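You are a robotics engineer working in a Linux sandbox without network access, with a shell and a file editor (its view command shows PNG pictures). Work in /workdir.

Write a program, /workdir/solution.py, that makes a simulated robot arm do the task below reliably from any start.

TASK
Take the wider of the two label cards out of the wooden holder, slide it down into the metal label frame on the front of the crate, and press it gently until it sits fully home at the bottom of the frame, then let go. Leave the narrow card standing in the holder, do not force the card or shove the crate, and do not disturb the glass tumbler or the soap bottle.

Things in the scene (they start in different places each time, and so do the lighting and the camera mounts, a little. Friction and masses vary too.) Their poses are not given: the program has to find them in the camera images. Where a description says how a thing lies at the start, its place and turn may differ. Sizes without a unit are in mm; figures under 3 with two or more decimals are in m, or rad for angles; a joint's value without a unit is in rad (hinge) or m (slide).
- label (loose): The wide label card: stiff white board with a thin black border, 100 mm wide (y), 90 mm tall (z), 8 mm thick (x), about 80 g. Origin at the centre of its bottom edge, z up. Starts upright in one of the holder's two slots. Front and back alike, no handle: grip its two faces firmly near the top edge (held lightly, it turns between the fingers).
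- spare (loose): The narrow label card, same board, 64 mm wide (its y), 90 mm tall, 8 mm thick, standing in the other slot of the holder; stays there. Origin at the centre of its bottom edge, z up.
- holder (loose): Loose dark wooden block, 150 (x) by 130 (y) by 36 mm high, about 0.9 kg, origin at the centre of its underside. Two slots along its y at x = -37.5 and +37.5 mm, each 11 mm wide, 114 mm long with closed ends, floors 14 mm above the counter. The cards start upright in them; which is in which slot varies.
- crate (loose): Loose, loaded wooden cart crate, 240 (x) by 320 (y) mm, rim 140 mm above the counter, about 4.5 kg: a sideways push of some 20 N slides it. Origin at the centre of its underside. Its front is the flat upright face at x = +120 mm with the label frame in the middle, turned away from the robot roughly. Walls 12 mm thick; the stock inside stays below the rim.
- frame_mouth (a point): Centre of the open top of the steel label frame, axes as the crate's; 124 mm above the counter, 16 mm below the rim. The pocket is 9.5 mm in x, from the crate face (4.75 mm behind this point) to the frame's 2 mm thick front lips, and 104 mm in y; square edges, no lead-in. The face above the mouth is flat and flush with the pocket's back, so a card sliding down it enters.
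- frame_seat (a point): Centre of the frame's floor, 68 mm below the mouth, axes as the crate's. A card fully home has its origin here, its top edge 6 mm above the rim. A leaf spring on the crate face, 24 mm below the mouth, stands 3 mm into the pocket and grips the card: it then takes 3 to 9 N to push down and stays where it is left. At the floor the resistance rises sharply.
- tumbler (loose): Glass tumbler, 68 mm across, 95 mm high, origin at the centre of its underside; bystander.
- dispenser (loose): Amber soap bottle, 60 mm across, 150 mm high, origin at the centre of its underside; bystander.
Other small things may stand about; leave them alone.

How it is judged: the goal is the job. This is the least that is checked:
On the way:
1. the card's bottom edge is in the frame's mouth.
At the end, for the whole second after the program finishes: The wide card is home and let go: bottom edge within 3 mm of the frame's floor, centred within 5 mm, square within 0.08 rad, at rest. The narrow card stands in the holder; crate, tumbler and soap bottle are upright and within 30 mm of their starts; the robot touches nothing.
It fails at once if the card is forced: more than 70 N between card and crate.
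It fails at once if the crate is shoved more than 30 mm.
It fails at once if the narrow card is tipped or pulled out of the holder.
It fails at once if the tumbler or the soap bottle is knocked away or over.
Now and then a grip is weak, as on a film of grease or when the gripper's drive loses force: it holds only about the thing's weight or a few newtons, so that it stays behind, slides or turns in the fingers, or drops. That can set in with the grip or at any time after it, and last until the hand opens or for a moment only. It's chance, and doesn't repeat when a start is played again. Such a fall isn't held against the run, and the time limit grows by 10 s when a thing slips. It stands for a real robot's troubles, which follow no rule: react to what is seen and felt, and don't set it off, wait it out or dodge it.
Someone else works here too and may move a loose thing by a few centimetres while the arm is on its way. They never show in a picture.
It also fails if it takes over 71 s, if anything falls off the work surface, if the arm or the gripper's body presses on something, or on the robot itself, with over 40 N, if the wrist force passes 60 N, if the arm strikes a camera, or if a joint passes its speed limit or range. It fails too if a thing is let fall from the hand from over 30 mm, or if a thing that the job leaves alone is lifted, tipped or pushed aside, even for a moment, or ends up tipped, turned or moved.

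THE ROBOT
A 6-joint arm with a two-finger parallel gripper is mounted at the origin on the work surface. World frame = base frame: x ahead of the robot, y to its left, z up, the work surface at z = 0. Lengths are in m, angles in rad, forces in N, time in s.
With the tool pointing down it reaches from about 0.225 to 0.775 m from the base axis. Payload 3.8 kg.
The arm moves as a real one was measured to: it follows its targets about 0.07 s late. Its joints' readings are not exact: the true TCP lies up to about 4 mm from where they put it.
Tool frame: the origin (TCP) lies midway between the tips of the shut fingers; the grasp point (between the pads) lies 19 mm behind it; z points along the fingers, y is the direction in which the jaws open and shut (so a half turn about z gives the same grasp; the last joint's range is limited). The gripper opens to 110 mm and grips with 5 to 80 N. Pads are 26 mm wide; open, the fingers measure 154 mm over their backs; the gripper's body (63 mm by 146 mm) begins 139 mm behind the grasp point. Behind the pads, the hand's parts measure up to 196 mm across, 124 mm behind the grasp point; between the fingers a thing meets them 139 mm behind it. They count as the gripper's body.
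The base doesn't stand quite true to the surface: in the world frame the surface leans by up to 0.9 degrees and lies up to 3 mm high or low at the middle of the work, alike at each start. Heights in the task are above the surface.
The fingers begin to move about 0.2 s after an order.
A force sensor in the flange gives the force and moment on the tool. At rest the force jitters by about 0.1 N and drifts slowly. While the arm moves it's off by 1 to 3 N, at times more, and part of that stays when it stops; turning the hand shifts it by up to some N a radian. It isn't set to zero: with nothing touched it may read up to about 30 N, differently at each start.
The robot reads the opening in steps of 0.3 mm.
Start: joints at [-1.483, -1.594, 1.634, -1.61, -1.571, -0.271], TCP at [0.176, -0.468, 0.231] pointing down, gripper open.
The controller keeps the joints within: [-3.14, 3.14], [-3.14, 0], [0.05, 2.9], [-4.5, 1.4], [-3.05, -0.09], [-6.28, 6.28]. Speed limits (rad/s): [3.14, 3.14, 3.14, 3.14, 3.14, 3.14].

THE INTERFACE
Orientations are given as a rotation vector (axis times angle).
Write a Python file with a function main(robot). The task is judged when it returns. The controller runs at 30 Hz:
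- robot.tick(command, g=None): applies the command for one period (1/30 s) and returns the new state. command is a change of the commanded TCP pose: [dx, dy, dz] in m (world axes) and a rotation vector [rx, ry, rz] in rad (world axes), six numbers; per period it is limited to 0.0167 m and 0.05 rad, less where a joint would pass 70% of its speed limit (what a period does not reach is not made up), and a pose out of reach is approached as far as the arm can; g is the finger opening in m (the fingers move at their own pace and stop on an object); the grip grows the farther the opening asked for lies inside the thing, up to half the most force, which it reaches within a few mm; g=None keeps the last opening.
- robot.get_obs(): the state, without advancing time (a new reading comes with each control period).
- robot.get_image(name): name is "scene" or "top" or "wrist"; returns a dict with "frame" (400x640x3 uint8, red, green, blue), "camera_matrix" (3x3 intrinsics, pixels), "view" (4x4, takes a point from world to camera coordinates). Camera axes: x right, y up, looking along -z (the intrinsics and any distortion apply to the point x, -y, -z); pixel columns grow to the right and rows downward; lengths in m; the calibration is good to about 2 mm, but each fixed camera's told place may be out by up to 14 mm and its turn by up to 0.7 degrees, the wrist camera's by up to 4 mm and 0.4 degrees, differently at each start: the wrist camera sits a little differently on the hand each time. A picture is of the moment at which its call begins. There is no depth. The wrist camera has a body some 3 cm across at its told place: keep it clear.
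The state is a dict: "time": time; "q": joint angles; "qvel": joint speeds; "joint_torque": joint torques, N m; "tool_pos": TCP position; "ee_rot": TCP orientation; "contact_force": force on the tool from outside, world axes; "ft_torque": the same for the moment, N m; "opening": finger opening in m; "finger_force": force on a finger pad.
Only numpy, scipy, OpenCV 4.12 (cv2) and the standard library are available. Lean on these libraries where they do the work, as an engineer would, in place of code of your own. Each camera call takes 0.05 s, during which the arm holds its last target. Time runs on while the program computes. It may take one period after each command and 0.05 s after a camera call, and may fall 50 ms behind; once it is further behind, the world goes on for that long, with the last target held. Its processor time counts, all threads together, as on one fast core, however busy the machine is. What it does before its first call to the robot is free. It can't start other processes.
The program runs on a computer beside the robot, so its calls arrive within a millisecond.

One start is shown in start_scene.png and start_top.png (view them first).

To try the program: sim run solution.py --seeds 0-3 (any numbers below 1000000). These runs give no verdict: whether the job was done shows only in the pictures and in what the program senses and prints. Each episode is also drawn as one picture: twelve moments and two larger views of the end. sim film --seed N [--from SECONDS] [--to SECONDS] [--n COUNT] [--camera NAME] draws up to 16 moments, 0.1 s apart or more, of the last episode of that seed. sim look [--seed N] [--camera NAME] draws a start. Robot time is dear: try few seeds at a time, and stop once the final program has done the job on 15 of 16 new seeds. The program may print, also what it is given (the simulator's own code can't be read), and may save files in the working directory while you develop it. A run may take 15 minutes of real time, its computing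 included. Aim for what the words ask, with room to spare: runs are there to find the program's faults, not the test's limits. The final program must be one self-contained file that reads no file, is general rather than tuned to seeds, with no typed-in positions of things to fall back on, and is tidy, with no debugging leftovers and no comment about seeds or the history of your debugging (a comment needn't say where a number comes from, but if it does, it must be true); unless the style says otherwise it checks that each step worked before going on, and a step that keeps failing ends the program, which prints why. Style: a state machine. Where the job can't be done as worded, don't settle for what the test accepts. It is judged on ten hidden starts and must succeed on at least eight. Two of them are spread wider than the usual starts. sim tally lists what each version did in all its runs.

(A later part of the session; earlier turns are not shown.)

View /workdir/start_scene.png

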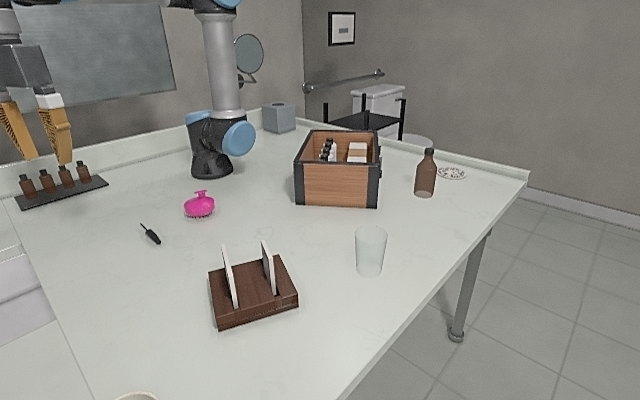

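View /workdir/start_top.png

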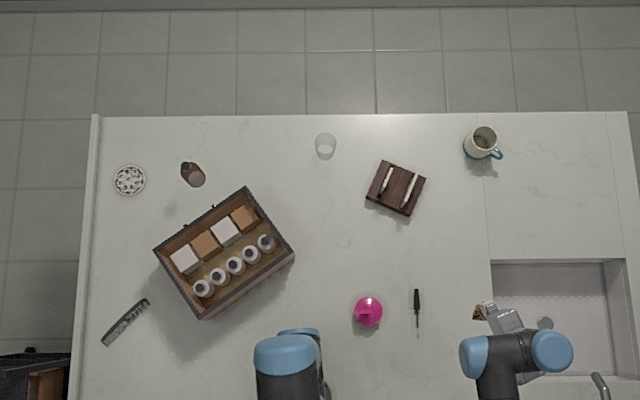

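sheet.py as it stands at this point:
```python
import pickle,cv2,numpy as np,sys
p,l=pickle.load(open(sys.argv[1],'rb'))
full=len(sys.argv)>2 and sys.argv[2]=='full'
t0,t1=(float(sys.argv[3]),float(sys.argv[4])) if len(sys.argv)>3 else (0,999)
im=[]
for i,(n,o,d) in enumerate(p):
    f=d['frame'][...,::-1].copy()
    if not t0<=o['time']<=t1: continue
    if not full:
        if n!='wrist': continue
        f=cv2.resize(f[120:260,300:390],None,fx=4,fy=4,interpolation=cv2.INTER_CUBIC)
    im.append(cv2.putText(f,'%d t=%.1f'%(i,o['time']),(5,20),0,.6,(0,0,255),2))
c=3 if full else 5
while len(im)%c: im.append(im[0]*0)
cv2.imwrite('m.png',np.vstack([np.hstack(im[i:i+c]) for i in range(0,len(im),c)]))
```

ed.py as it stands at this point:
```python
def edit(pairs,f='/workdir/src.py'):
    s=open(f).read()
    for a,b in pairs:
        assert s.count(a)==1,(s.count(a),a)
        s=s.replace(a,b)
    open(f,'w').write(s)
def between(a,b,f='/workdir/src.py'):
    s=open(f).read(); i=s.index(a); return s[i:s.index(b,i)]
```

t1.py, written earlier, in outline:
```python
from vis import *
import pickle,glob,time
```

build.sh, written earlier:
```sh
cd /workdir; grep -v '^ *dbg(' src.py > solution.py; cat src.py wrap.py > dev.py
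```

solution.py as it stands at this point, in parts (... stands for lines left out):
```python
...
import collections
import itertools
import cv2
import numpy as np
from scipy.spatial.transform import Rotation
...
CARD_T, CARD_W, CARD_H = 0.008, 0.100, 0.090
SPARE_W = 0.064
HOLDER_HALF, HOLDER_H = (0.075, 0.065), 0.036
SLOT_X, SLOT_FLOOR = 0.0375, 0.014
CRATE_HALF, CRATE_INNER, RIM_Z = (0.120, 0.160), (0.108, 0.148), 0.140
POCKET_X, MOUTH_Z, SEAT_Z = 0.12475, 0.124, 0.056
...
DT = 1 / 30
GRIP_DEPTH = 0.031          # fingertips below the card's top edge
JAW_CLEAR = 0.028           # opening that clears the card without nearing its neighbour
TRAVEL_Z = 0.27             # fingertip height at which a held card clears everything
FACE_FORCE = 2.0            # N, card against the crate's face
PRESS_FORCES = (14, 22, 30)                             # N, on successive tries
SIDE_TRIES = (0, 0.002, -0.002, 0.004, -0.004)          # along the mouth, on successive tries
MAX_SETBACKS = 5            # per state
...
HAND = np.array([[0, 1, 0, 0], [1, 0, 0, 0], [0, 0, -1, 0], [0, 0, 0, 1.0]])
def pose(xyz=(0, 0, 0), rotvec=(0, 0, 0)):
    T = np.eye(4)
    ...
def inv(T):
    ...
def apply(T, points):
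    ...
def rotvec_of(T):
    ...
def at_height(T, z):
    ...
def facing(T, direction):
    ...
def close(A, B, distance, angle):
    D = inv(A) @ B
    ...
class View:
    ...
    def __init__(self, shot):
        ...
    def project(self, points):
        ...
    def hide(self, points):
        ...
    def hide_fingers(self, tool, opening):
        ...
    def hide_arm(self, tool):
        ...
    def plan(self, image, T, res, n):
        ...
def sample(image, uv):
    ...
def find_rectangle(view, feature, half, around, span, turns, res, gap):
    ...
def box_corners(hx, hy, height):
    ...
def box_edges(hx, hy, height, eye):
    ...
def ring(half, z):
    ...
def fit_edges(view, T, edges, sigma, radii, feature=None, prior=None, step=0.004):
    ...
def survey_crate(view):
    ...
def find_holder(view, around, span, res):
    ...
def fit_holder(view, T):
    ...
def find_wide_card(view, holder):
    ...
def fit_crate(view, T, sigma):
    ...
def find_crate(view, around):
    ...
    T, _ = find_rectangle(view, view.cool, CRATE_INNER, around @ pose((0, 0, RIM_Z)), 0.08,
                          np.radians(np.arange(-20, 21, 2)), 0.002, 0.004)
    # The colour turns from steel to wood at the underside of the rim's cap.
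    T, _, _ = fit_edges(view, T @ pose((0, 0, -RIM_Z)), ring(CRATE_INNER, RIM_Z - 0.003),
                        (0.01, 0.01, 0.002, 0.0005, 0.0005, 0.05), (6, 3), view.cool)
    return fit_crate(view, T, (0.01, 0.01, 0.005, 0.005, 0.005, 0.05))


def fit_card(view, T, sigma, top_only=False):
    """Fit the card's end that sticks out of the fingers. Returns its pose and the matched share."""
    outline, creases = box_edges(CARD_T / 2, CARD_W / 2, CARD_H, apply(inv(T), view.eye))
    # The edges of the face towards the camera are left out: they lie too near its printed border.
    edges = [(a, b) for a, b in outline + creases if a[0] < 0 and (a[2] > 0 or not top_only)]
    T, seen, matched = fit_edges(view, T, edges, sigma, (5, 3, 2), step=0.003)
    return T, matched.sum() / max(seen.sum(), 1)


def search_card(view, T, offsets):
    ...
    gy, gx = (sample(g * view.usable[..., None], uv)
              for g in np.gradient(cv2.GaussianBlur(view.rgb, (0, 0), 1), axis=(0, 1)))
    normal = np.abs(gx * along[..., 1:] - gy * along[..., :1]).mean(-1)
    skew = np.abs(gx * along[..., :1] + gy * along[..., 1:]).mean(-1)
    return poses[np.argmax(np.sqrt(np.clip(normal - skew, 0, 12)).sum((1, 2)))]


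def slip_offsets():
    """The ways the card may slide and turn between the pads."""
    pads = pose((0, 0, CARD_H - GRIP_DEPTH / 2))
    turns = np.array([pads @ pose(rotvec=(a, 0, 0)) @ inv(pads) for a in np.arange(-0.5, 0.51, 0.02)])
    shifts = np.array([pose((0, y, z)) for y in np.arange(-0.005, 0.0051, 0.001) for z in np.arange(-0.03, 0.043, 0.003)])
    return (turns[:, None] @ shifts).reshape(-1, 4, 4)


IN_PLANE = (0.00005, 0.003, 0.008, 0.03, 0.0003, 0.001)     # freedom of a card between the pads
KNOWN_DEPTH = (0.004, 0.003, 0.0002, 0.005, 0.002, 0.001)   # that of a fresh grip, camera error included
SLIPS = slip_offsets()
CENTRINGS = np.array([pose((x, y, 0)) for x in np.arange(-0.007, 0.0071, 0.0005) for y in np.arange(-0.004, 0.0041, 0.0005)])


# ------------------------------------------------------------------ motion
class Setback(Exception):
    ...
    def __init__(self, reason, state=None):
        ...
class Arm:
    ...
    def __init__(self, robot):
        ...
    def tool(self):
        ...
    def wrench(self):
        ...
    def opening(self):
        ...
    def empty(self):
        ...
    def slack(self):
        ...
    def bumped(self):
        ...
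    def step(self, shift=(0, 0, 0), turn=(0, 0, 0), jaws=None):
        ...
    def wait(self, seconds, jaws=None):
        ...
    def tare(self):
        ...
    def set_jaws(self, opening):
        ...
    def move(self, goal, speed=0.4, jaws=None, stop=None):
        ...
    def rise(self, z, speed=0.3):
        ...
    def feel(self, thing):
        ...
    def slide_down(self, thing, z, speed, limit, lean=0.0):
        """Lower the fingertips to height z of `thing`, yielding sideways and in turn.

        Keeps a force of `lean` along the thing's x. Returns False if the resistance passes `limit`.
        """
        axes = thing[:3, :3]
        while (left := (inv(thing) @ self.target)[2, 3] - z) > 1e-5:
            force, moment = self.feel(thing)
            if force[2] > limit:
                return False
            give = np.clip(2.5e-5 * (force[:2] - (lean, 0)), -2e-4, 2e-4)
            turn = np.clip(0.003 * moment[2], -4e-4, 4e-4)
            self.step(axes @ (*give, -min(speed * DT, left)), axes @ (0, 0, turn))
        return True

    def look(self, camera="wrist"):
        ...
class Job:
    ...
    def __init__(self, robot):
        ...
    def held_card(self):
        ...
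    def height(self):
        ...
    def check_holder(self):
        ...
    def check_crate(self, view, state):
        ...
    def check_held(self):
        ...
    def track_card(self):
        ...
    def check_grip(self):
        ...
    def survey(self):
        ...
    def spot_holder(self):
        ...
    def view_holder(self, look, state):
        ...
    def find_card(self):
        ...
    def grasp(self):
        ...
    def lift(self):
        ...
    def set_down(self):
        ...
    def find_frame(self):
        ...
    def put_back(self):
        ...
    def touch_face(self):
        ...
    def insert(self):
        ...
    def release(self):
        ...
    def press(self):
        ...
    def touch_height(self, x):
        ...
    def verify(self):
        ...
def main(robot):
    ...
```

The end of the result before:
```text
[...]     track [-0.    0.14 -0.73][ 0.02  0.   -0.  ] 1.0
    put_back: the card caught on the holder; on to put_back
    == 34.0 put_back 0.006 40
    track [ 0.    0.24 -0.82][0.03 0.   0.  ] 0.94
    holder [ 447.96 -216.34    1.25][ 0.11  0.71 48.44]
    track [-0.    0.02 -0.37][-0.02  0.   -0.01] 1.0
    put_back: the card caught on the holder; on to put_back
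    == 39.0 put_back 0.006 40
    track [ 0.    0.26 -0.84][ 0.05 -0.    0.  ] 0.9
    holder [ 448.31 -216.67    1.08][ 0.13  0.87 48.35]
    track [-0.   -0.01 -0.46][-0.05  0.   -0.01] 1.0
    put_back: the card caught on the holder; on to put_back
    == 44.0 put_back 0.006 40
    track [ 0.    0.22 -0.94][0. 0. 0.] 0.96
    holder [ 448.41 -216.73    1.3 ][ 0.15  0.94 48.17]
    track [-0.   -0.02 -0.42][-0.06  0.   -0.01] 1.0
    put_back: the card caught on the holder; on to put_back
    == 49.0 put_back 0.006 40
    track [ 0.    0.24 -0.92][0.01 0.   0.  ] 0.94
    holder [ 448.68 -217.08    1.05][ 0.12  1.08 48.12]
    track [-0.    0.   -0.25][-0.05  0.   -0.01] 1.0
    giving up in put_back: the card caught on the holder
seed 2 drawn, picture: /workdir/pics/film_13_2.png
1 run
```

```bash
cd /workdir; python3 - <<'E'
import pickle,numpy as np
np.set_printoptions(precision=1,suppress=True)
p,l=pickle.load(open('data/run_88623776.pkl','rb'))
b=l[130][0]['contact_force']
for o,c,g in l[::2]:
    if 11.7<o['time']<15.6 or 27.3<o['time']<29.4: print(round(o['time'],2),o['tool_pos']*1e3,o['contact_force']-b,round(o['opening']*1e3,1))
E
python3 sheet.py data/run_88623776.pkl full 15 33
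```

View /workdir/m.png

```text
11.72 [ 474.1 -183.5   74.2] [-1.4 -1.1  0.2] 27.9
11.78 [ 474.1 -183.5   74.2] [-1.4 -1.1  0.1] 23.2
11.85 [ 474.1 -183.4   74.2] [ 1.8  1.8 -0.3] 7.1
11.92 [ 474.1 -183.4   74.2] [-1.6 -0.9 -0.1] 6.0
11.98 [ 474.1 -183.4   74.2] [-1.2 -0.7 -0.3] 6.0
12.05 [ 474.1 -183.4   74.2] [-1.1 -0.7 -0.3] 6.0
12.17 [ 474.  -183.3   74.5] [-0.7 -0.2 -2.5] 6.0
12.23 [ 473.8 -183.2   77.2] [ 0.3 -1.3 -2.2] 6.0
12.3 [ 473.9 -183.3   82.6] [-0.9 -1.  -1. ] 6.0
12.37 [ 474.1 -183.5   88.2] [-1.8 -0.2 -0.1] 6.0
12.43 [ 474.3 -183.6   90.9] [-1.4 -1.1 -0.1] 6.0
12.5 [ 474.1 -183.5   91.3] [-1.4 -1.4 -1.3] 6.0
12.57 [ 474.1 -183.5   91.2] [-1.1 -1.  -1.4] 6.0
12.68 [ 474.  -183.4   91.3] [-1.5 -1.  -1.6] 6.0
12.75 [ 473.9 -183.3   93. ] [-0.6 -0.6 -1.9] 6.0
12.82 [ 473.8 -183.3   97.1] [-1.4 -0.1 -1.6] 6.0
12.88 [ 473.9 -183.3  103.7] [-1.4  0.3 -1.5] 6.0
12.95 [ 473.9 -183.3  112.2] [-1.  -1.8 -1.4] 6.0
13.02 [ 473.9 -183.4  122.4] [-1.4 -0.6 -1.4] 6.0
13.08 [ 474.  -183.4  133.9] [-1.4 -0.5 -1.7] 6.0
13.15 [ 474.  -183.4  146.3] [-0.1 -1.2 -0.7] 6.0
13.22 [ 474.6 -183.8  156.6] [-1.1 -1.5  3.8] 6.0
13.28 [ 474.7 -183.9  155.8] [-1.1  0.3  1.1] 6.0
13.35 [ 474.4 -183.7  148.4] [-1.1 -0.7 -1.2] 6.0
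13.42 [ 474.3 -183.6  138.1] [-1.8 -1.1 -0.4] 6.0
13.48 [ 474.1 -183.5  127. ] [-1.1 -0.9 -1.1] 6.0
13.55 [ 473.9 -183.4  116.8] [-1.8 -0.5 -2.2] 6.0
13.62 [ 473.8 -183.3  109.4] [-1.1 -1.9 -1.7] 6.0
13.68 [ 473.7 -183.2  106.4] [-0.9 -1.  -1.8] 6.0
13.75 [ 473.9 -183.3  106. ] [-1.2 -0.9 -1.1] 6.0
13.82 [ 474.  -183.4  106.1] [-1.1 -1.1 -0.8] 6.0
13.88 [ 474.  -183.4  106.1] [-1.1 -0.8 -1.1] 6.0
13.95 [ 474.  -183.4  106.1] [-1.2 -0.9 -1.1] 6.0
14.02 [ 474.1 -183.5  105.8] [-1.4 -1.5 -0.4] 6.0
14.08 [ 474.1 -183.5  104.2] [-1.  -1.  -0.8] 6.0
14.15 [ 474.  -183.5  102.1] [-0.8 -0.9 -0.5] 6.0
14.22 [ 474.  -183.4  100.1] [-1.6 -0.8 -1.1] 6.0
14.28 [ 474.  -183.4   98.1] [-1.4 -0.8 -1.1] 6.0
14.35 [ 474.  -183.4   96.1] [-1.5 -1.1 -1. ] 6.0
14.42 [ 474.  -183.4   94.1] [-0.8 -0.8 -0.8] 6.0
14.48 [ 474.  -183.4   92.1] [-1.5 -1.  -0.4] 6.0
14.55 [ 474.  -183.4   90.1] [-1.7 -0.6 -1.1] 6.0
14.62 [ 474.  -183.4   88.1] [-1.3 -0.1 -0.3] 6.0
14.68 [ 473.9 -183.3   86.1] [-1.  -0.6 -0.5] 6.0
14.75 [ 473.9 -183.3   84.1] [-0.9 -0.7 -0.3] 6.0
14.82 [ 473.9 -183.3   82.1] [-1.6 -0.7 -0.9] 6.0
14.88 [ 473.9 -183.2   80.1] [-1.2 -0.4 -0.7] 6.0
14.95 [ 473.9 -183.2   78.1] [-1.5 -0.9 -0.5] 6.0
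15.02 [ 473.9 -183.2   76.1] [-1.5 -0.7 -0.3] 6.0
15.08 [ 473.9 -183.2   74.1] [-2.   0.3  2.7] 6.0
15.15 [ 474.4 -183.6   73.3] [-8.1  4.8 34.3] 6.0
15.22 [ 474.8 -183.8   73.3] [-8.1  4.5 34.2] 6.0
15.28 [ 474.9 -183.9   73.3] [-8.2  4.4 33.2] 6.0
15.35 [ 474.8 -183.8   73. ] [-1.7 -0.5  0.3] 10.8
15.42 [ 473.9 -183.3   71.6] [-1.1 -1.  -0. ] 23.5
15.48 [ 473.8 -183.2   71.3] [-1.4 -1.   0.5] 26.9
15.55 [ 473.8 -183.2   71.2] [-1.3 -0.8  0.4] 27.9
27.35 [ 473.6 -187.4  164.8] [-1.8 -0.8 -0.7] 6.0
27.42 [ 473.6 -187.4  162.8] [-2.4 -0.8 -0.5] 6.0
27.48 [ 473.7 -187.4  159.4] [-1.1 -1.5 -0.7] 6.0
27.55 [ 473.6 -187.4  154.6] [-1.9 -1.4 -0.5] 6.0
27.62 [ 473.6 -187.3  148.9] [-2.  -1.7 -1.4] 6.0
27.68 [ 473.6 -187.2  142.6] [-1.1 -1.  -1.2] 6.0
27.75 [ 473.5 -187.1  136. ] [-1.6 -0.  -0.8] 6.0
27.82 [ 473.5 -187.1  129.6] [-1.8 -1.9 -1.5] 6.0
27.88 [ 473.4 -187.   123.5] [-2.  -1.3 -0.9] 6.0
27.95 [ 473.4 -186.9  118.2] [-1.2 -0.3 -1.4] 6.0
28.02 [ 473.4 -186.8  114.1] [-1.  -0.9 -1.4] 6.0
28.08 [ 473.4 -186.8  111.4] [-1.5 -0.9 -1.1] 6.0
28.15 [ 473.3 -186.8  110.3] [-1.4 -1.  -1.2] 6.0
28.22 [ 473.4 -186.8  110.2] [-1.3 -1.2 -0.7] 6.0
28.28 [ 473.4 -186.9  110.2] [-1.5 -1.  -0.7] 6.0
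28.35 [ 473.4 -186.9  110.2] [-1.3 -1.  -0.5] 6.0
28.42 [ 473.4 -186.9  110.2] [-1.3 -0.9 -0.6] 6.0
28.48 [ 473.5 -186.9  109.9] [-1.1 -0.4  0. ] 6.0
28.55 [ 473.5 -186.9  108.6] [-1.3 -0.8 -0.3] 6.0
28.62 [ 473.5 -186.9  106.9] [-0.8 -1.  -1.1] 6.0
28.68 [ 473.4 -186.9  105.2] [-0.5 -1.  -0.9] 6.0
28.75 [ 473.5 -186.9  103.6] [-1.1 -0.7 -0.8] 6.0
28.82 [ 473.5 -186.9  101.9] [-0.9 -0.8 -0.4] 6.0
28.88 [ 473.5 -186.9  100.2] [-1.3 -0.4 -0.9] 6.0
28.95 [ 473.5 -186.9   98.6] [-1.5 -0.9 -0.7] 6.0
29.02 [ 473.5 -186.9   96.9] [-1.4 -0.9 -1.2] 6.0
29.08 [ 473.8 -187.    95.7] [-4.2  1.2 17.1] 6.0
29.15 [ 473.6 -186.9   96.4] [-1.2 -1.2 -2.4] 6.0
29.22 [ 473.1 -186.6  101. ] [-1.5 -1.9 -2. ] 6.0
29.28 [ 473.2 -186.7  110.6] [-1.8 -0.8 -2.8] 6.0
29.35 [ 473.3 -186.7  124. ] [-1.1 -1.5 -1.5] 6.0
```

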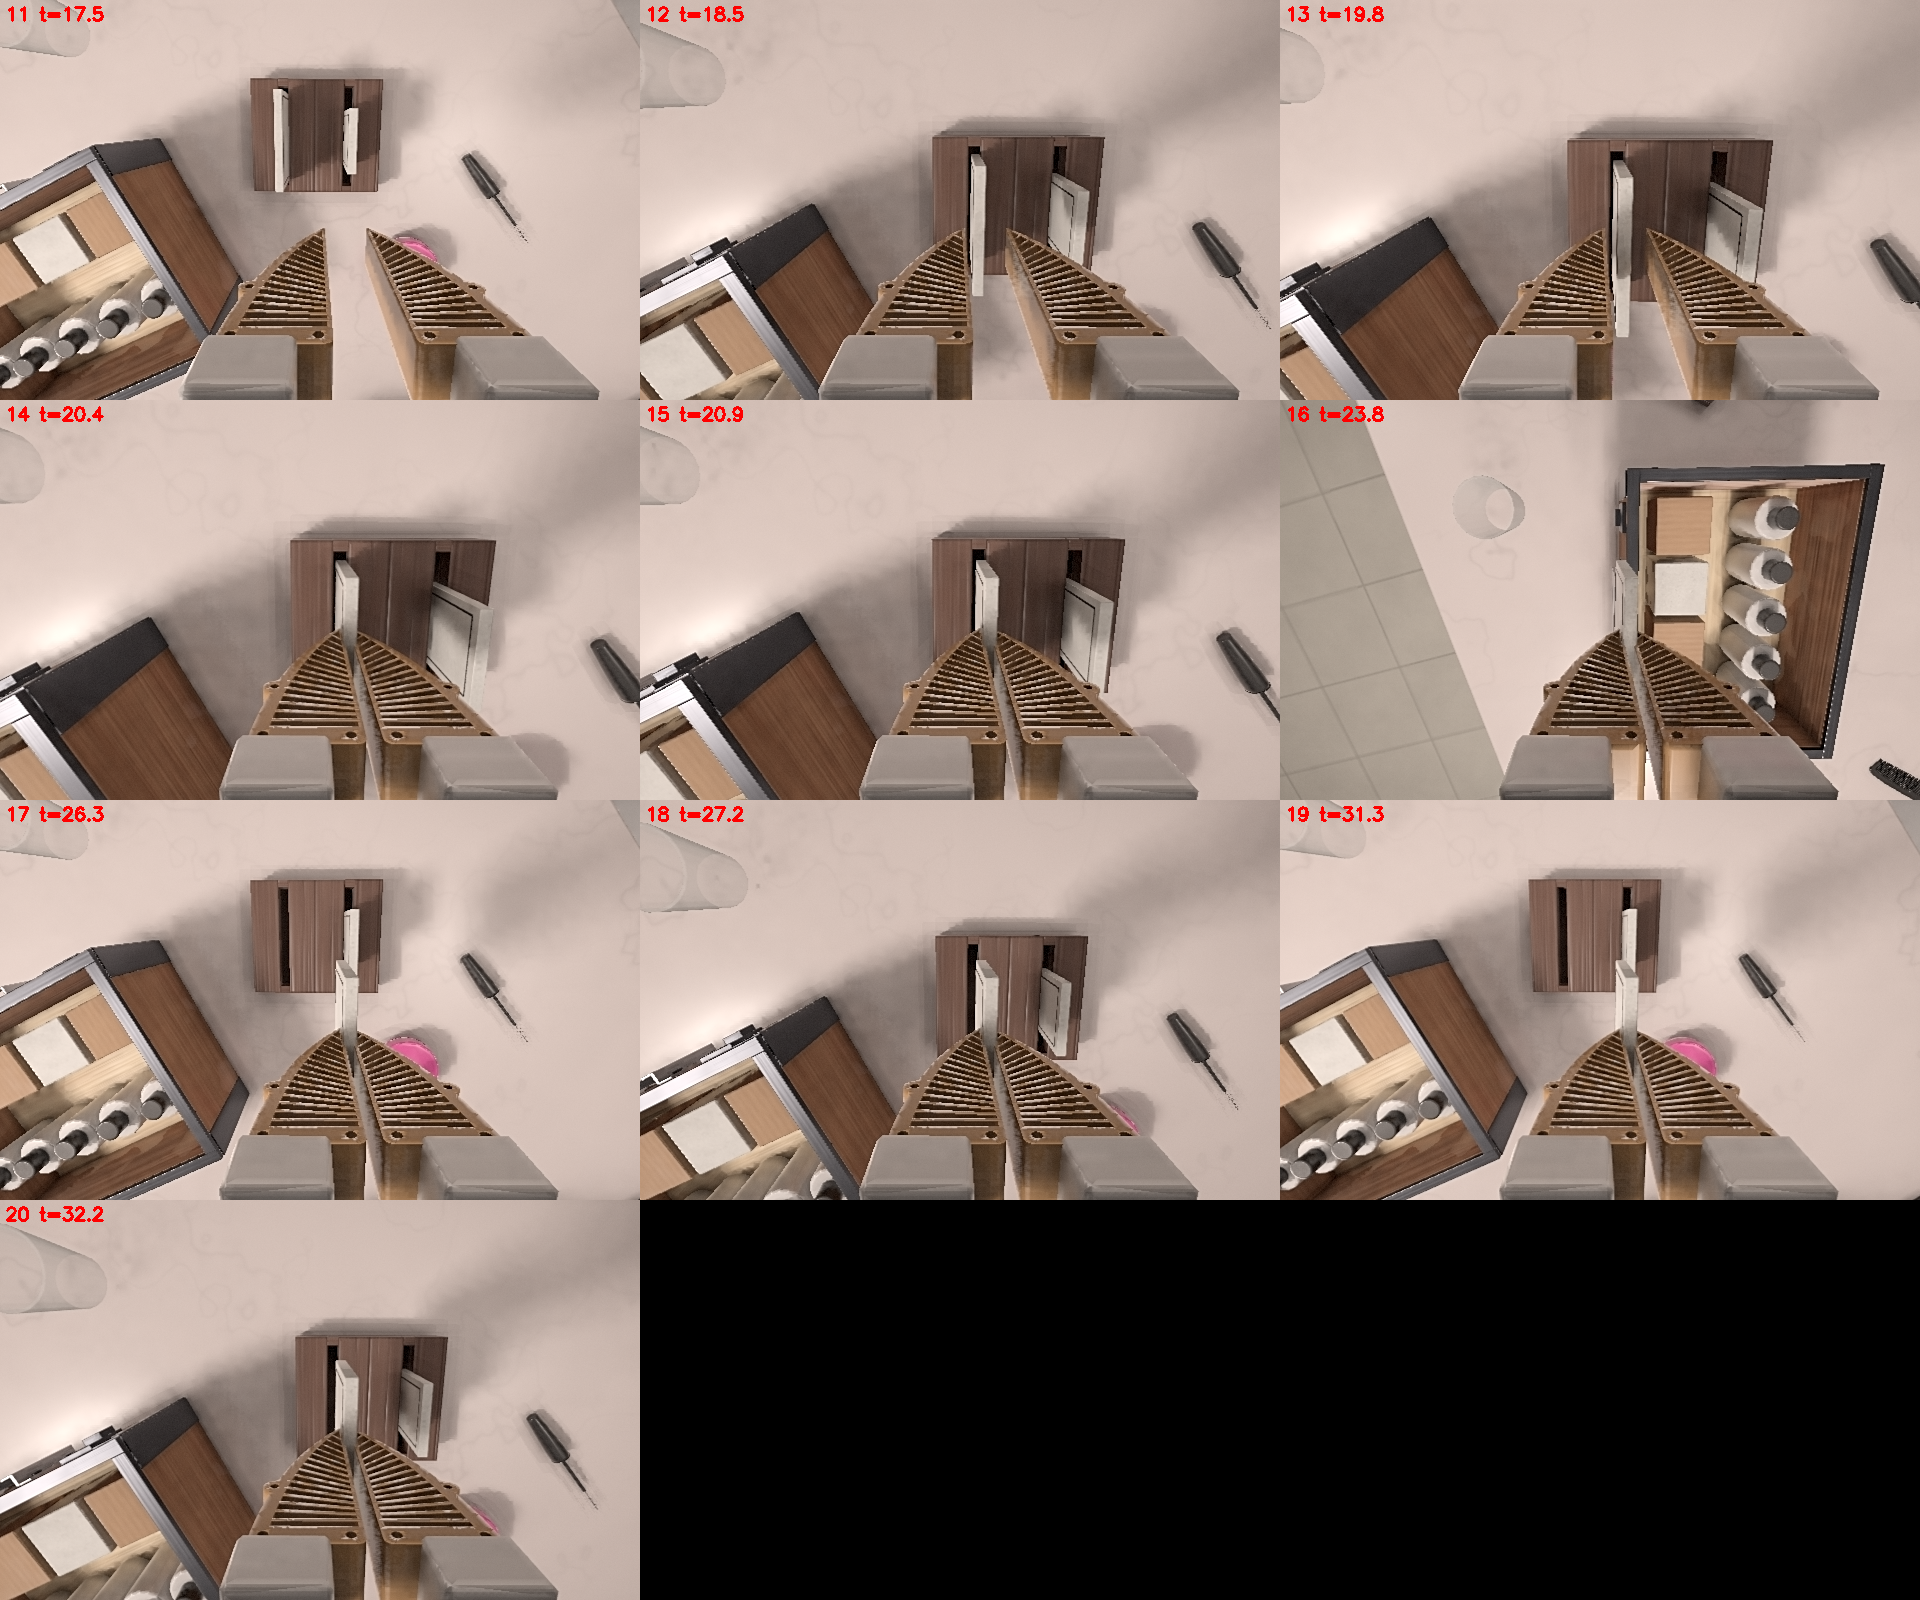

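```bash
cd /workdir; python3 - <<'E'
from ed import *
edit([
('''def fit_card(''','''def jaw_offset(view, tool, opening):
    """How far along the tool's y the wrist camera sees the jaws from where they are."""
    gap = opening / 2
    edges = [(np.array([-0.008, gap, -0.004]), np.array([-0.010, gap, -0.045])),
             (np.array([0.008, -gap, -0.002]), np.array([0.010, -gap, -0.045]))]
    T, _, _ = fit_edges(view, tool, edges, (1e-5, 0.004, 1e-5, 1e-5, 1e-5, 1e-5), (12, 5, 2), step=0.002)
    return (inv(tool) @ T)[1, 3]


def fit_card('''),
('''            if force[2] > limit:
                return False
''','''            if force[2] > limit:
                self.step(axes[:, 2] * speed * 3 * DT)      # take back the target's lead on the arm
                return False
'''),
])
E
sh build.sh; cat > t6.py <<'E'
from dev import *
import pickle,glob
for f in sorted(glob.glob('data/run_885*'))+['data/run_88623776.pkl']:
    p,l=pickle.load(open(f,'rb'))
    r=[jaw_offset(View(d),pose(o['tool_pos'],o['ee_rot']),o['opening'])*1e3 for n,o,d in p[1:4]]
    n,o,d=p[4];v=View(d);tool=pose(o['tool_pos'],o['ee_rot']);v.hide_fingers(tool,o['opening']);T=tool@inv(pose((0,0,CARD_H-GRIP_DEPTH))@HAND)
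    c,_=fit_card(v,search_card(v,T,CENTRINGS),KNOWN_DEPTH,True)
    print(f,np.round(r,2),round((inv(T)@c)[0,3]*1e3,2))
E
python3 t6.py
cat > inj2.py <<'E'

# test only: open the fingers at a chosen point of the carry, then photograph
_ff=Job.find_frame
def ff(s):
    a=s.arm; p0=a.tool[:3,3]; goal=s.crate @ pose((POCKET_X - 0.002, -0.04, TRAVEL_Z)) @ HAND
    share=np.random.default_rng().choice([0.02,0.1,0.3]); print('share',share)
    L=np.linalg.norm(goal[:3,3]-p0); st=a.step
    def step(shift=(0,0,0),turn=(0,0,0),jaws=None):
        st(shift,turn,.0086 if np.linalg.norm(a.tool[:3,3]-p0)>share*L else None)
    a.step=step
    a.move(goal,stop=a.slack); a.step=st
    a.wait(1,.028); a.look();a.look('top');a.look('scene')
    a.rise(.3);a.look()
Job.find_frame=ff
E
cat dev.py inj2.py > test2.py; sim run test2.py --seeds 8,9,18 | grep -E "seed|LOG|share"
```

```text
data/run_88521376.pkl [-0.13 -0.71 -0.66] -0.01
data/run_88521574.pkl [-3.3  -2.34 -2.32] -3.19
data/run_88521575.pkl [0.53 2.09 0.1 ] 0.45
data/run_88521608.pkl [ 0.28 -2.98  0.34] -1.44
data/run_88546705.pkl [0.49 0.67 0.69] -0.9
data/run_88546961.pkl [-0.1  -0.35  0.69] 0.23
data/run_88623776.pkl [0.85 0.94 1.02] -0.45
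seed 8: ran (12.71 s, 0.26 s of it while the program computed)
  peaks (forces smoothed over 0.04 s; joint_speed as a share of its limit): {'wrist_N': 5.58, 'joint_speed': 0.41}
    LOG data/run_88710234.pkl
    share 0.1
seed 9: ran (9.92 s, 0.16 s of it while the program computed)
  peaks (forces smoothed over 0.04 s; joint_speed as a share of its limit): {'wrist_N': 4.85, 'joint_speed': 0.35}
    LOG data/run_88710617.pkl
    share 0.02
seed 18: ran (10.78 s, 0.18 s of it while the program computed)
  peaks (forces smoothed over 0.04 s; joint_speed as a share of its limit): {'wrist_N': 4.42, 'joint_speed': 0.52}
    LOG data/run_88710544.pkl
    share 0.02
seed 8 drawn, picture: /workdir/pics/film_16_8.png
seed 9 drawn, picture: /workdir/pics/film_16_9.png
seed 18 drawn, picture: /workdir/pics/film_16_18.png
```

```bash
cd /workdir; python3 - <<'E'
import pickle,cv2,numpy as np
rows=[]
for f in ('88710234','88710617','88710544'):
    p,l=pickle.load(open(f'data/run_{f}.pkl','rb'))
    rows.append(np.hstack([p[i][2]['frame'][...,::-1] for i in (-1,-3,-2)]))
cv2.imwrite('m.png',np.vstack(rows))
from dev import *
ims=[]
for f in ('88521376','88521574','88521575','88521608','88546705','88623776'):
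    p,l=pickle.load(open(f'data/run_{f}.pkl','rb'));n,o,d=p[1];v=View(d);tool=pose(o['tool_pos'],o['ee_rot'])
    im=cv2.resize(d['frame'][...,::-1],None,fx=5,fy=5,interpolation=cv2.INTER_CUBIC);g=o['opening']/2
    for q in [(-.008,g,-.004),(-.01,g,-.045),(.008,-g,-.002),(.01,-g,-.045)]:
        cv2.circle(im,tuple(((v.project(apply(tool,q))+.5)*5).astype(int)),3,(0,255,0),-1)
    ims.append(im[1100:1750,1450:2050])
cv2.imwrite('m2.png',np.vstack([np.hstack(ims[:3]),np.hstack(ims[3:])]))
E
```

View /workdir/m.png

View /workdir/m2.png

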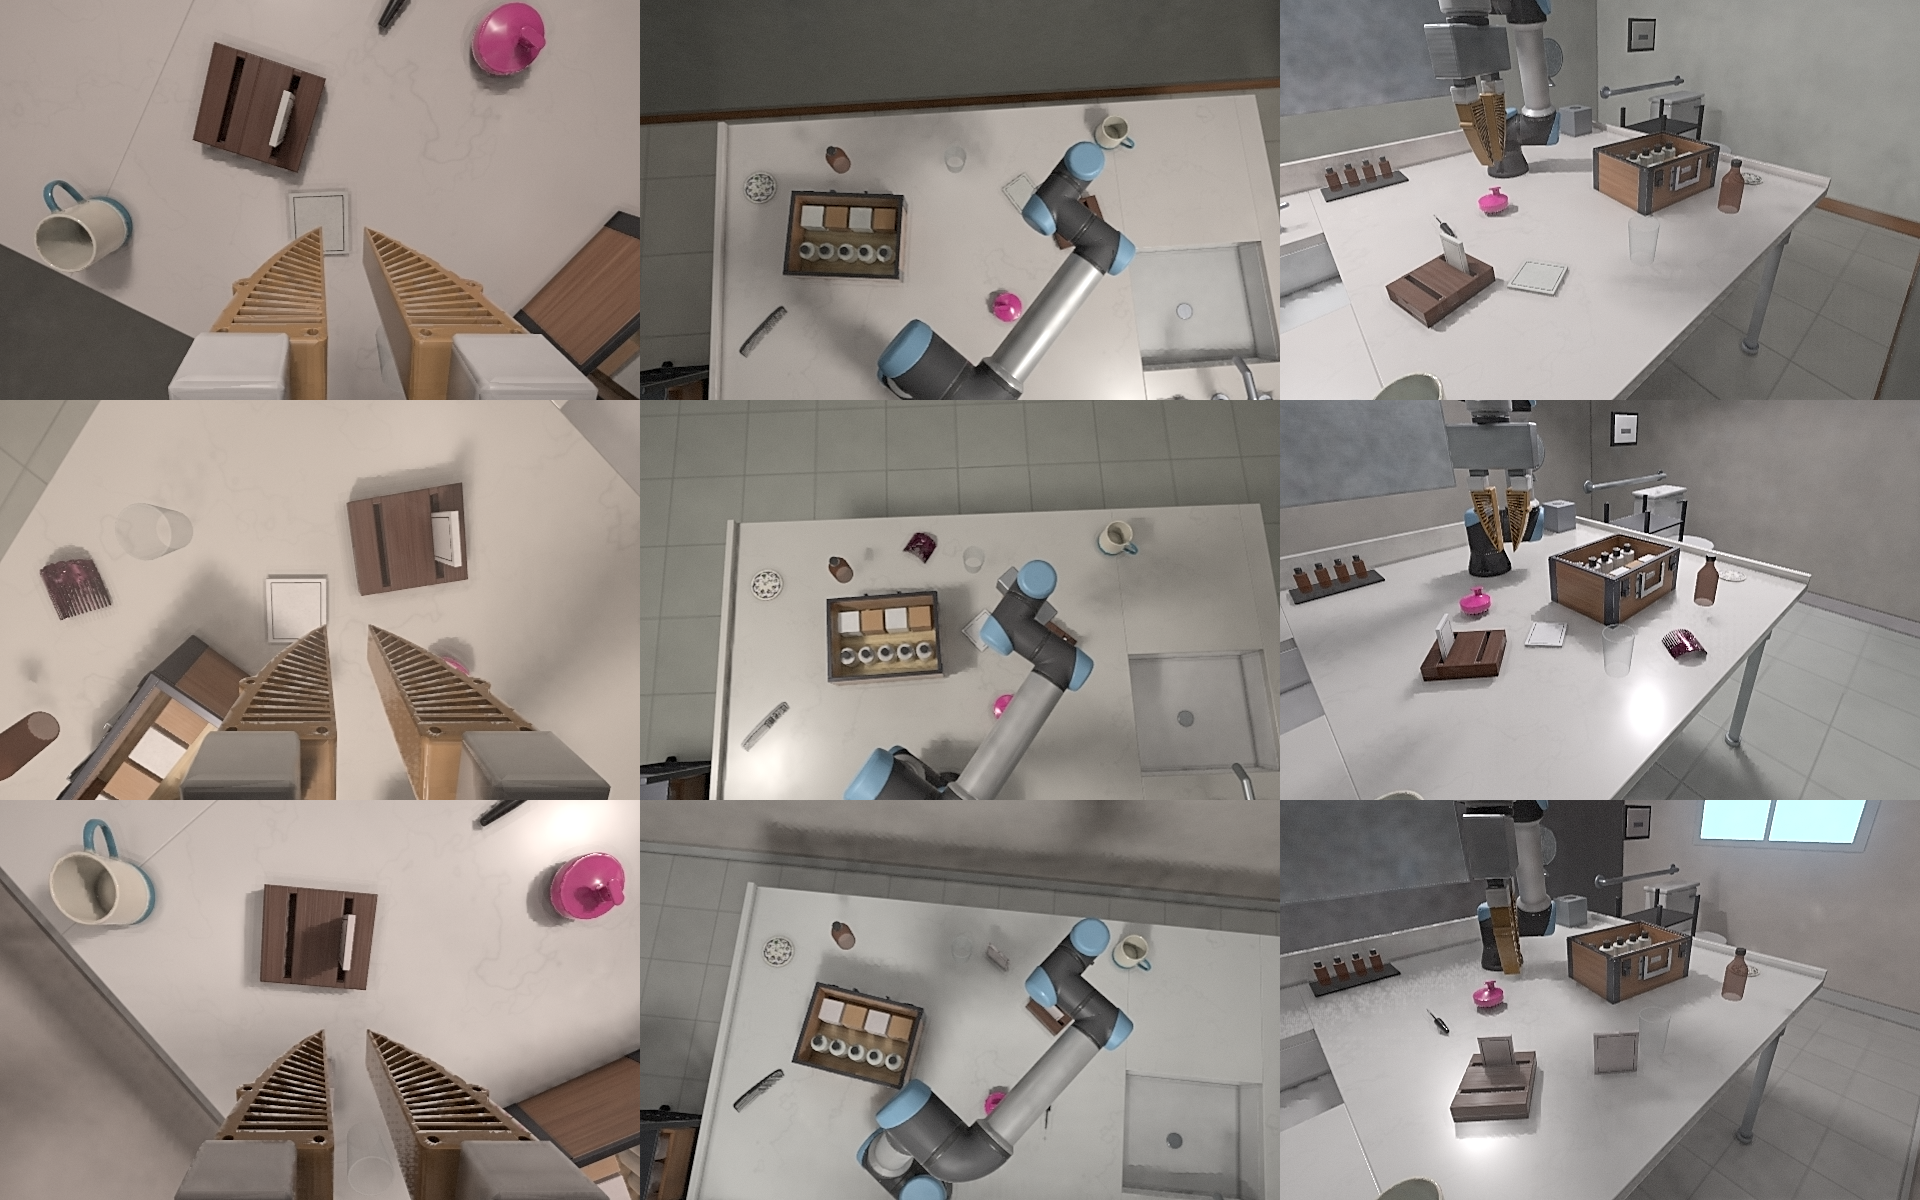

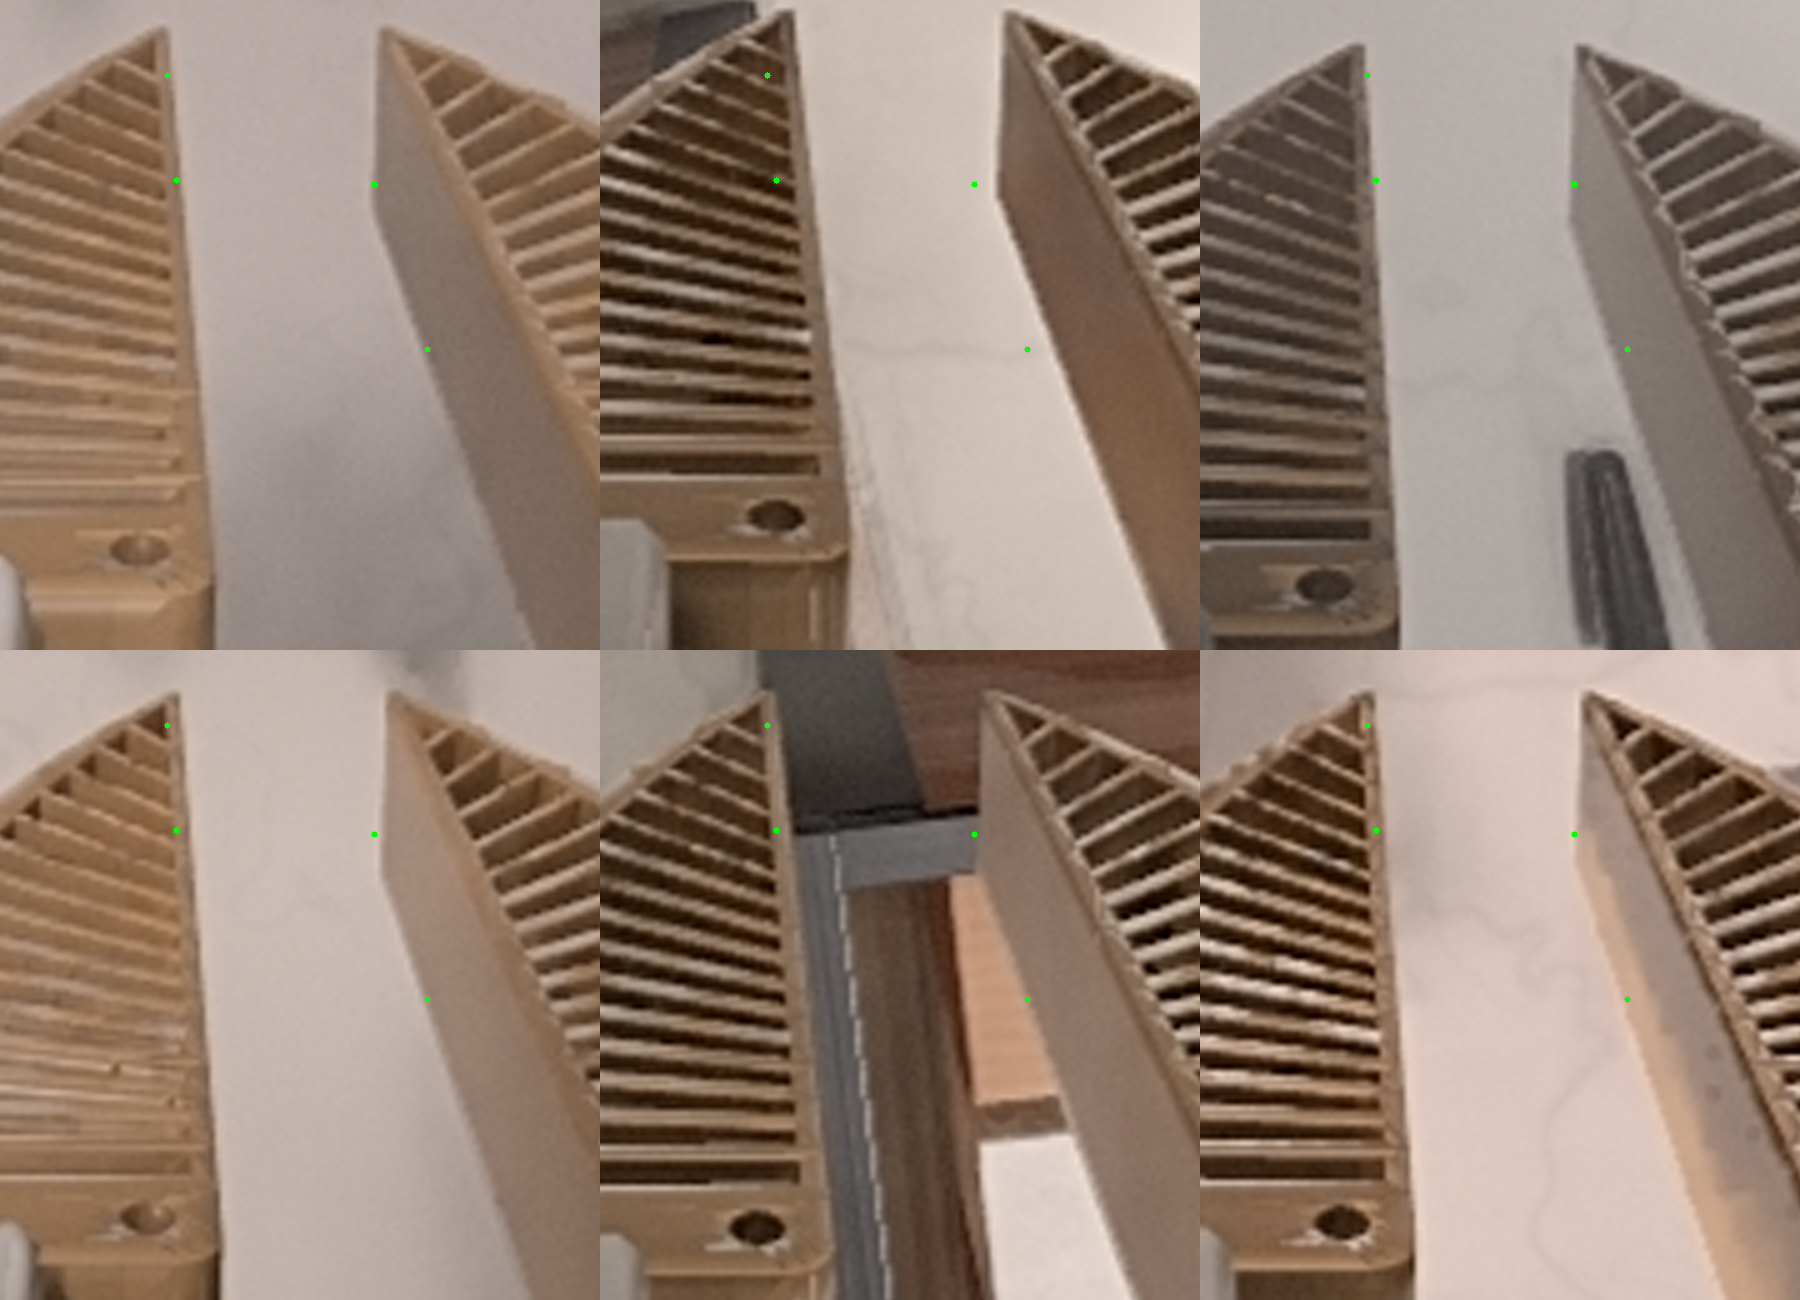

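```bash
cd /workdir; python3 - <<'E'
from ed import *
edit([
(between("    gap = opening / 2\n","    return (inv(tool) @ T)[1, 3]"),'''    tip = (np.array([0, -opening / 2, 0]), np.array([0.009, -opening / 2, 0]))
    T, _, _ = fit_edges(view, tool, [tip], (1e-5, 0.004, 1e-5, 1e-5, 1e-5, 1e-5), (10, 4, 2), step=0.001)
'''),
('''def slip_offsets''','''def find_fallen_card(view, centre, span):
    """Search the counter round `centre` for the card's black border.

    Returns (score, place on the counter, LYING or STANDING); the card's pose is place @ attitude.
    """
    res = 0.0015
    m, n = int(span / res), int((span + 0.065) / res)
    paper = cv2.morphologyEx(view.light, cv2.MORPH_CLOSE, np.ones((5, 5), np.uint8))
    ink = np.clip((paper - view.light - 4) / 10, 0, 1) * view.usable * (paper > np.median(paper) - 55)
    ink = np.clip(cv2.dilate(ink, np.ones((2, 2), np.uint8)) - 1.5 * cv2.blur(ink, (15, 15)), 0, 1)
    border = np.array([np.linspace(a, b, 8)[1:-1] for a, b in BORDER])
    best = (0, None, None)
    for attitude in (LYING, STANDING):
        points = np.round(apply(attitude, border), 4)
        layers = {z: view.plan(ink, pose((*centre[:2], centre[2] + z)), res, n) for z in set(points[..., 2].flat)}
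        for turn in np.radians(np.arange(0, 180, 2)):
            spin = pose(rotvec=(0, 0, turn))
            cells = np.round(apply(spin, points) / res).astype(int) + n - m
            sides = [sum(layers[p[2]][y:y + 2 * m + 1, x:x + 2 * m + 1] for p, (x, y, _) in zip(*side)) / 6
                     for side in zip(points, cells)]
            _, score, _, (x, y) = cv2.minMaxLoc(sum(sides) / 8 + np.minimum.reduce(sides) / 2)
            if score > best[0]:
                best = (score, pose(centre + ((x - m) * res, (y - m) * res, 0)) @ spin, attitude)
    return best


def clear_place(view, near):
    """Place close to `near` where the counter is bare under a lying card and beyond its top edge."""
    res, n = 0.005, 170
    smooth = cv2.GaussianBlur(view.light, (0, 0), 1)
    busy = (np.abs(smooth - cv2.GaussianBlur(smooth, (0, 0), 3)) > 2.2).astype(np.float32)
    busy = cv2.morphologyEx(busy, cv2.MORPH_CLOSE, np.ones((17, 17), np.uint8))
    x, y = np.meshgrid(*2 * [res * np.arange(-n, n + 1)])
    in_reach = np.abs(np.hypot(x, y) - 0.53) < 0.15
    for wrist in (-0.24, 0.24):
        in_reach &= np.abs(np.hypot(x + wrist, y) - 0.56) < 0.22
    options = []
    for turn in np.radians(np.arange(0, 360, 15)):
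        T = pose(rotvec=(0, 0, turn))
        plan = 1 - view.plan(1 - busy, T, res, n)
        home = apply(inv(T), near)
        cost = (3 * cv2.blur(plan, (33, 39)) + np.roll(cv2.blur(plan, (37, 47)), -28, 1)
                + 0.05 * np.hypot(x - home[0], y - home[1]) + 9 * ~in_reach)
        k = np.argmin(cost)
        options.append((cost.flat[k], T @ pose((x.flat[k], y.flat[k], near[2]))))
    dbg('clear', min(o[0] for o in options), setattr(view, 'busy', busy))
    return min(options, key=lambda option: option[0])[1]


def slip_offsets'''),
("IN_PLANE = (0.00005",'''# The black border on a face of the card, and the ways the card rests on the counter.
LYING = np.array([[0, 0, 1, -CARD_H / 2], [0, -1, 0, 0], [1, 0, 0, CARD_T / 2], [0, 0, 0, 1]])
STANDING = np.eye(4)
BORDER = [tuple(apply(inv(LYING), edge)) for edge in ring((CARD_H / 2 - 0.007, CARD_W / 2 - 0.007), CARD_T)]

IN_PLANE = (0.00005'''),
])
E
sh build.sh; python3 t6.py | head -7; cat > t7.py <<'E'
from t1 import draw,pickle,glob,time
from dev import *
ims=[];crops=[]
for f in ('88710234','88710617','88710544'):
    p,l=pickle.load(open(f'data/run_{f}.pkl','rb'));row=[]
    for i in (-4,-2):
        n,o,d=p[i];v=View(d);tool=pose(o['tool_pos'],o['ee_rot']);v.hide_fingers(tool,o['opening'])
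        t=time.process_time();s,P,A=find_fallen_card(v,tool[:3,3]*(1,1,0),.25);print(f,n,round(s,2),P[:3,3],A is LYING,time.process_time()-t)
        im=d['frame'][...,::-1].copy();draw(im,v,P@A,BORDER);row.append(im)
        if A is LYING and i==-4:
            g=v.plan(v.grey,P@pose((0,0,.008)),.00025,240)
            for pr in (g[140:340].mean(0),g[:,140:340].mean(1)): print('  border',(np.argmin(pr[52:110])+52-240)/4,(np.argmin(pr[370:428])+370-240)/4)
    d=p[0][2];v=View(d);t=time.process_time();Q=clear_place(v,P[:3,3]);print(time.process_time()-t)
    im=d['frame'][...,::-1].copy();im[v.busy>0,0]=255;draw(im,v,Q,ring((.045,.05),0));draw(im,v,Q@pose((.14,0,0)),ring((.09,.1),0));row.append(im)
    ims.append(np.hstack(row))
cv2.imwrite('m.png',np.vstack(ims))
E
python3 t7.py
```

View /workdir/m.png

```text
data/run_88521376.pkl [-0.28 -0.14  6.01] -0.01
data/run_88521574.pkl [-3.38 -3.11  3.01] -3.19
data/run_88521575.pkl [0.3  0.45 2.9 ] 0.45
data/run_88521608.pkl [-1.31 -1.14 -1.19] -1.44
data/run_88546705.pkl [-0.91 -0.91  6.14] -0.9
data/run_88546961.pkl [0.38 5.31 6.73] 0.23
data/run_88623776.pkl [-0.64 -0.28 -0.54] -0.45
88710234 wrist 0.41 [ 0.56 -0.25  0.  ] False 0.41665463300000005
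88710234 scene 0.49 [ 0.48 -0.39  0.  ] False 0.3929905950000001
clear 0.0084 None
0.1299834310000001
88710617 wrist 0.38 [ 0.49 -0.35  0.  ] False 0.42036130699999985
88710617 scene 0.54 [ 0.71 -0.08  0.  ] False 0.3974025029999999
clear 0.0327 None
0.09761866099999983
88710544 wrist 0.27 [ 0.53 -0.34  0.  ] True 0.451193795
  border -32.75 46.25
  border -32.75 34.25
88710544 scene 0.52 [ 0.71 -0.08  0.  ] False 0.352024412
clear 0.0072 None
0.10635618999999963
```

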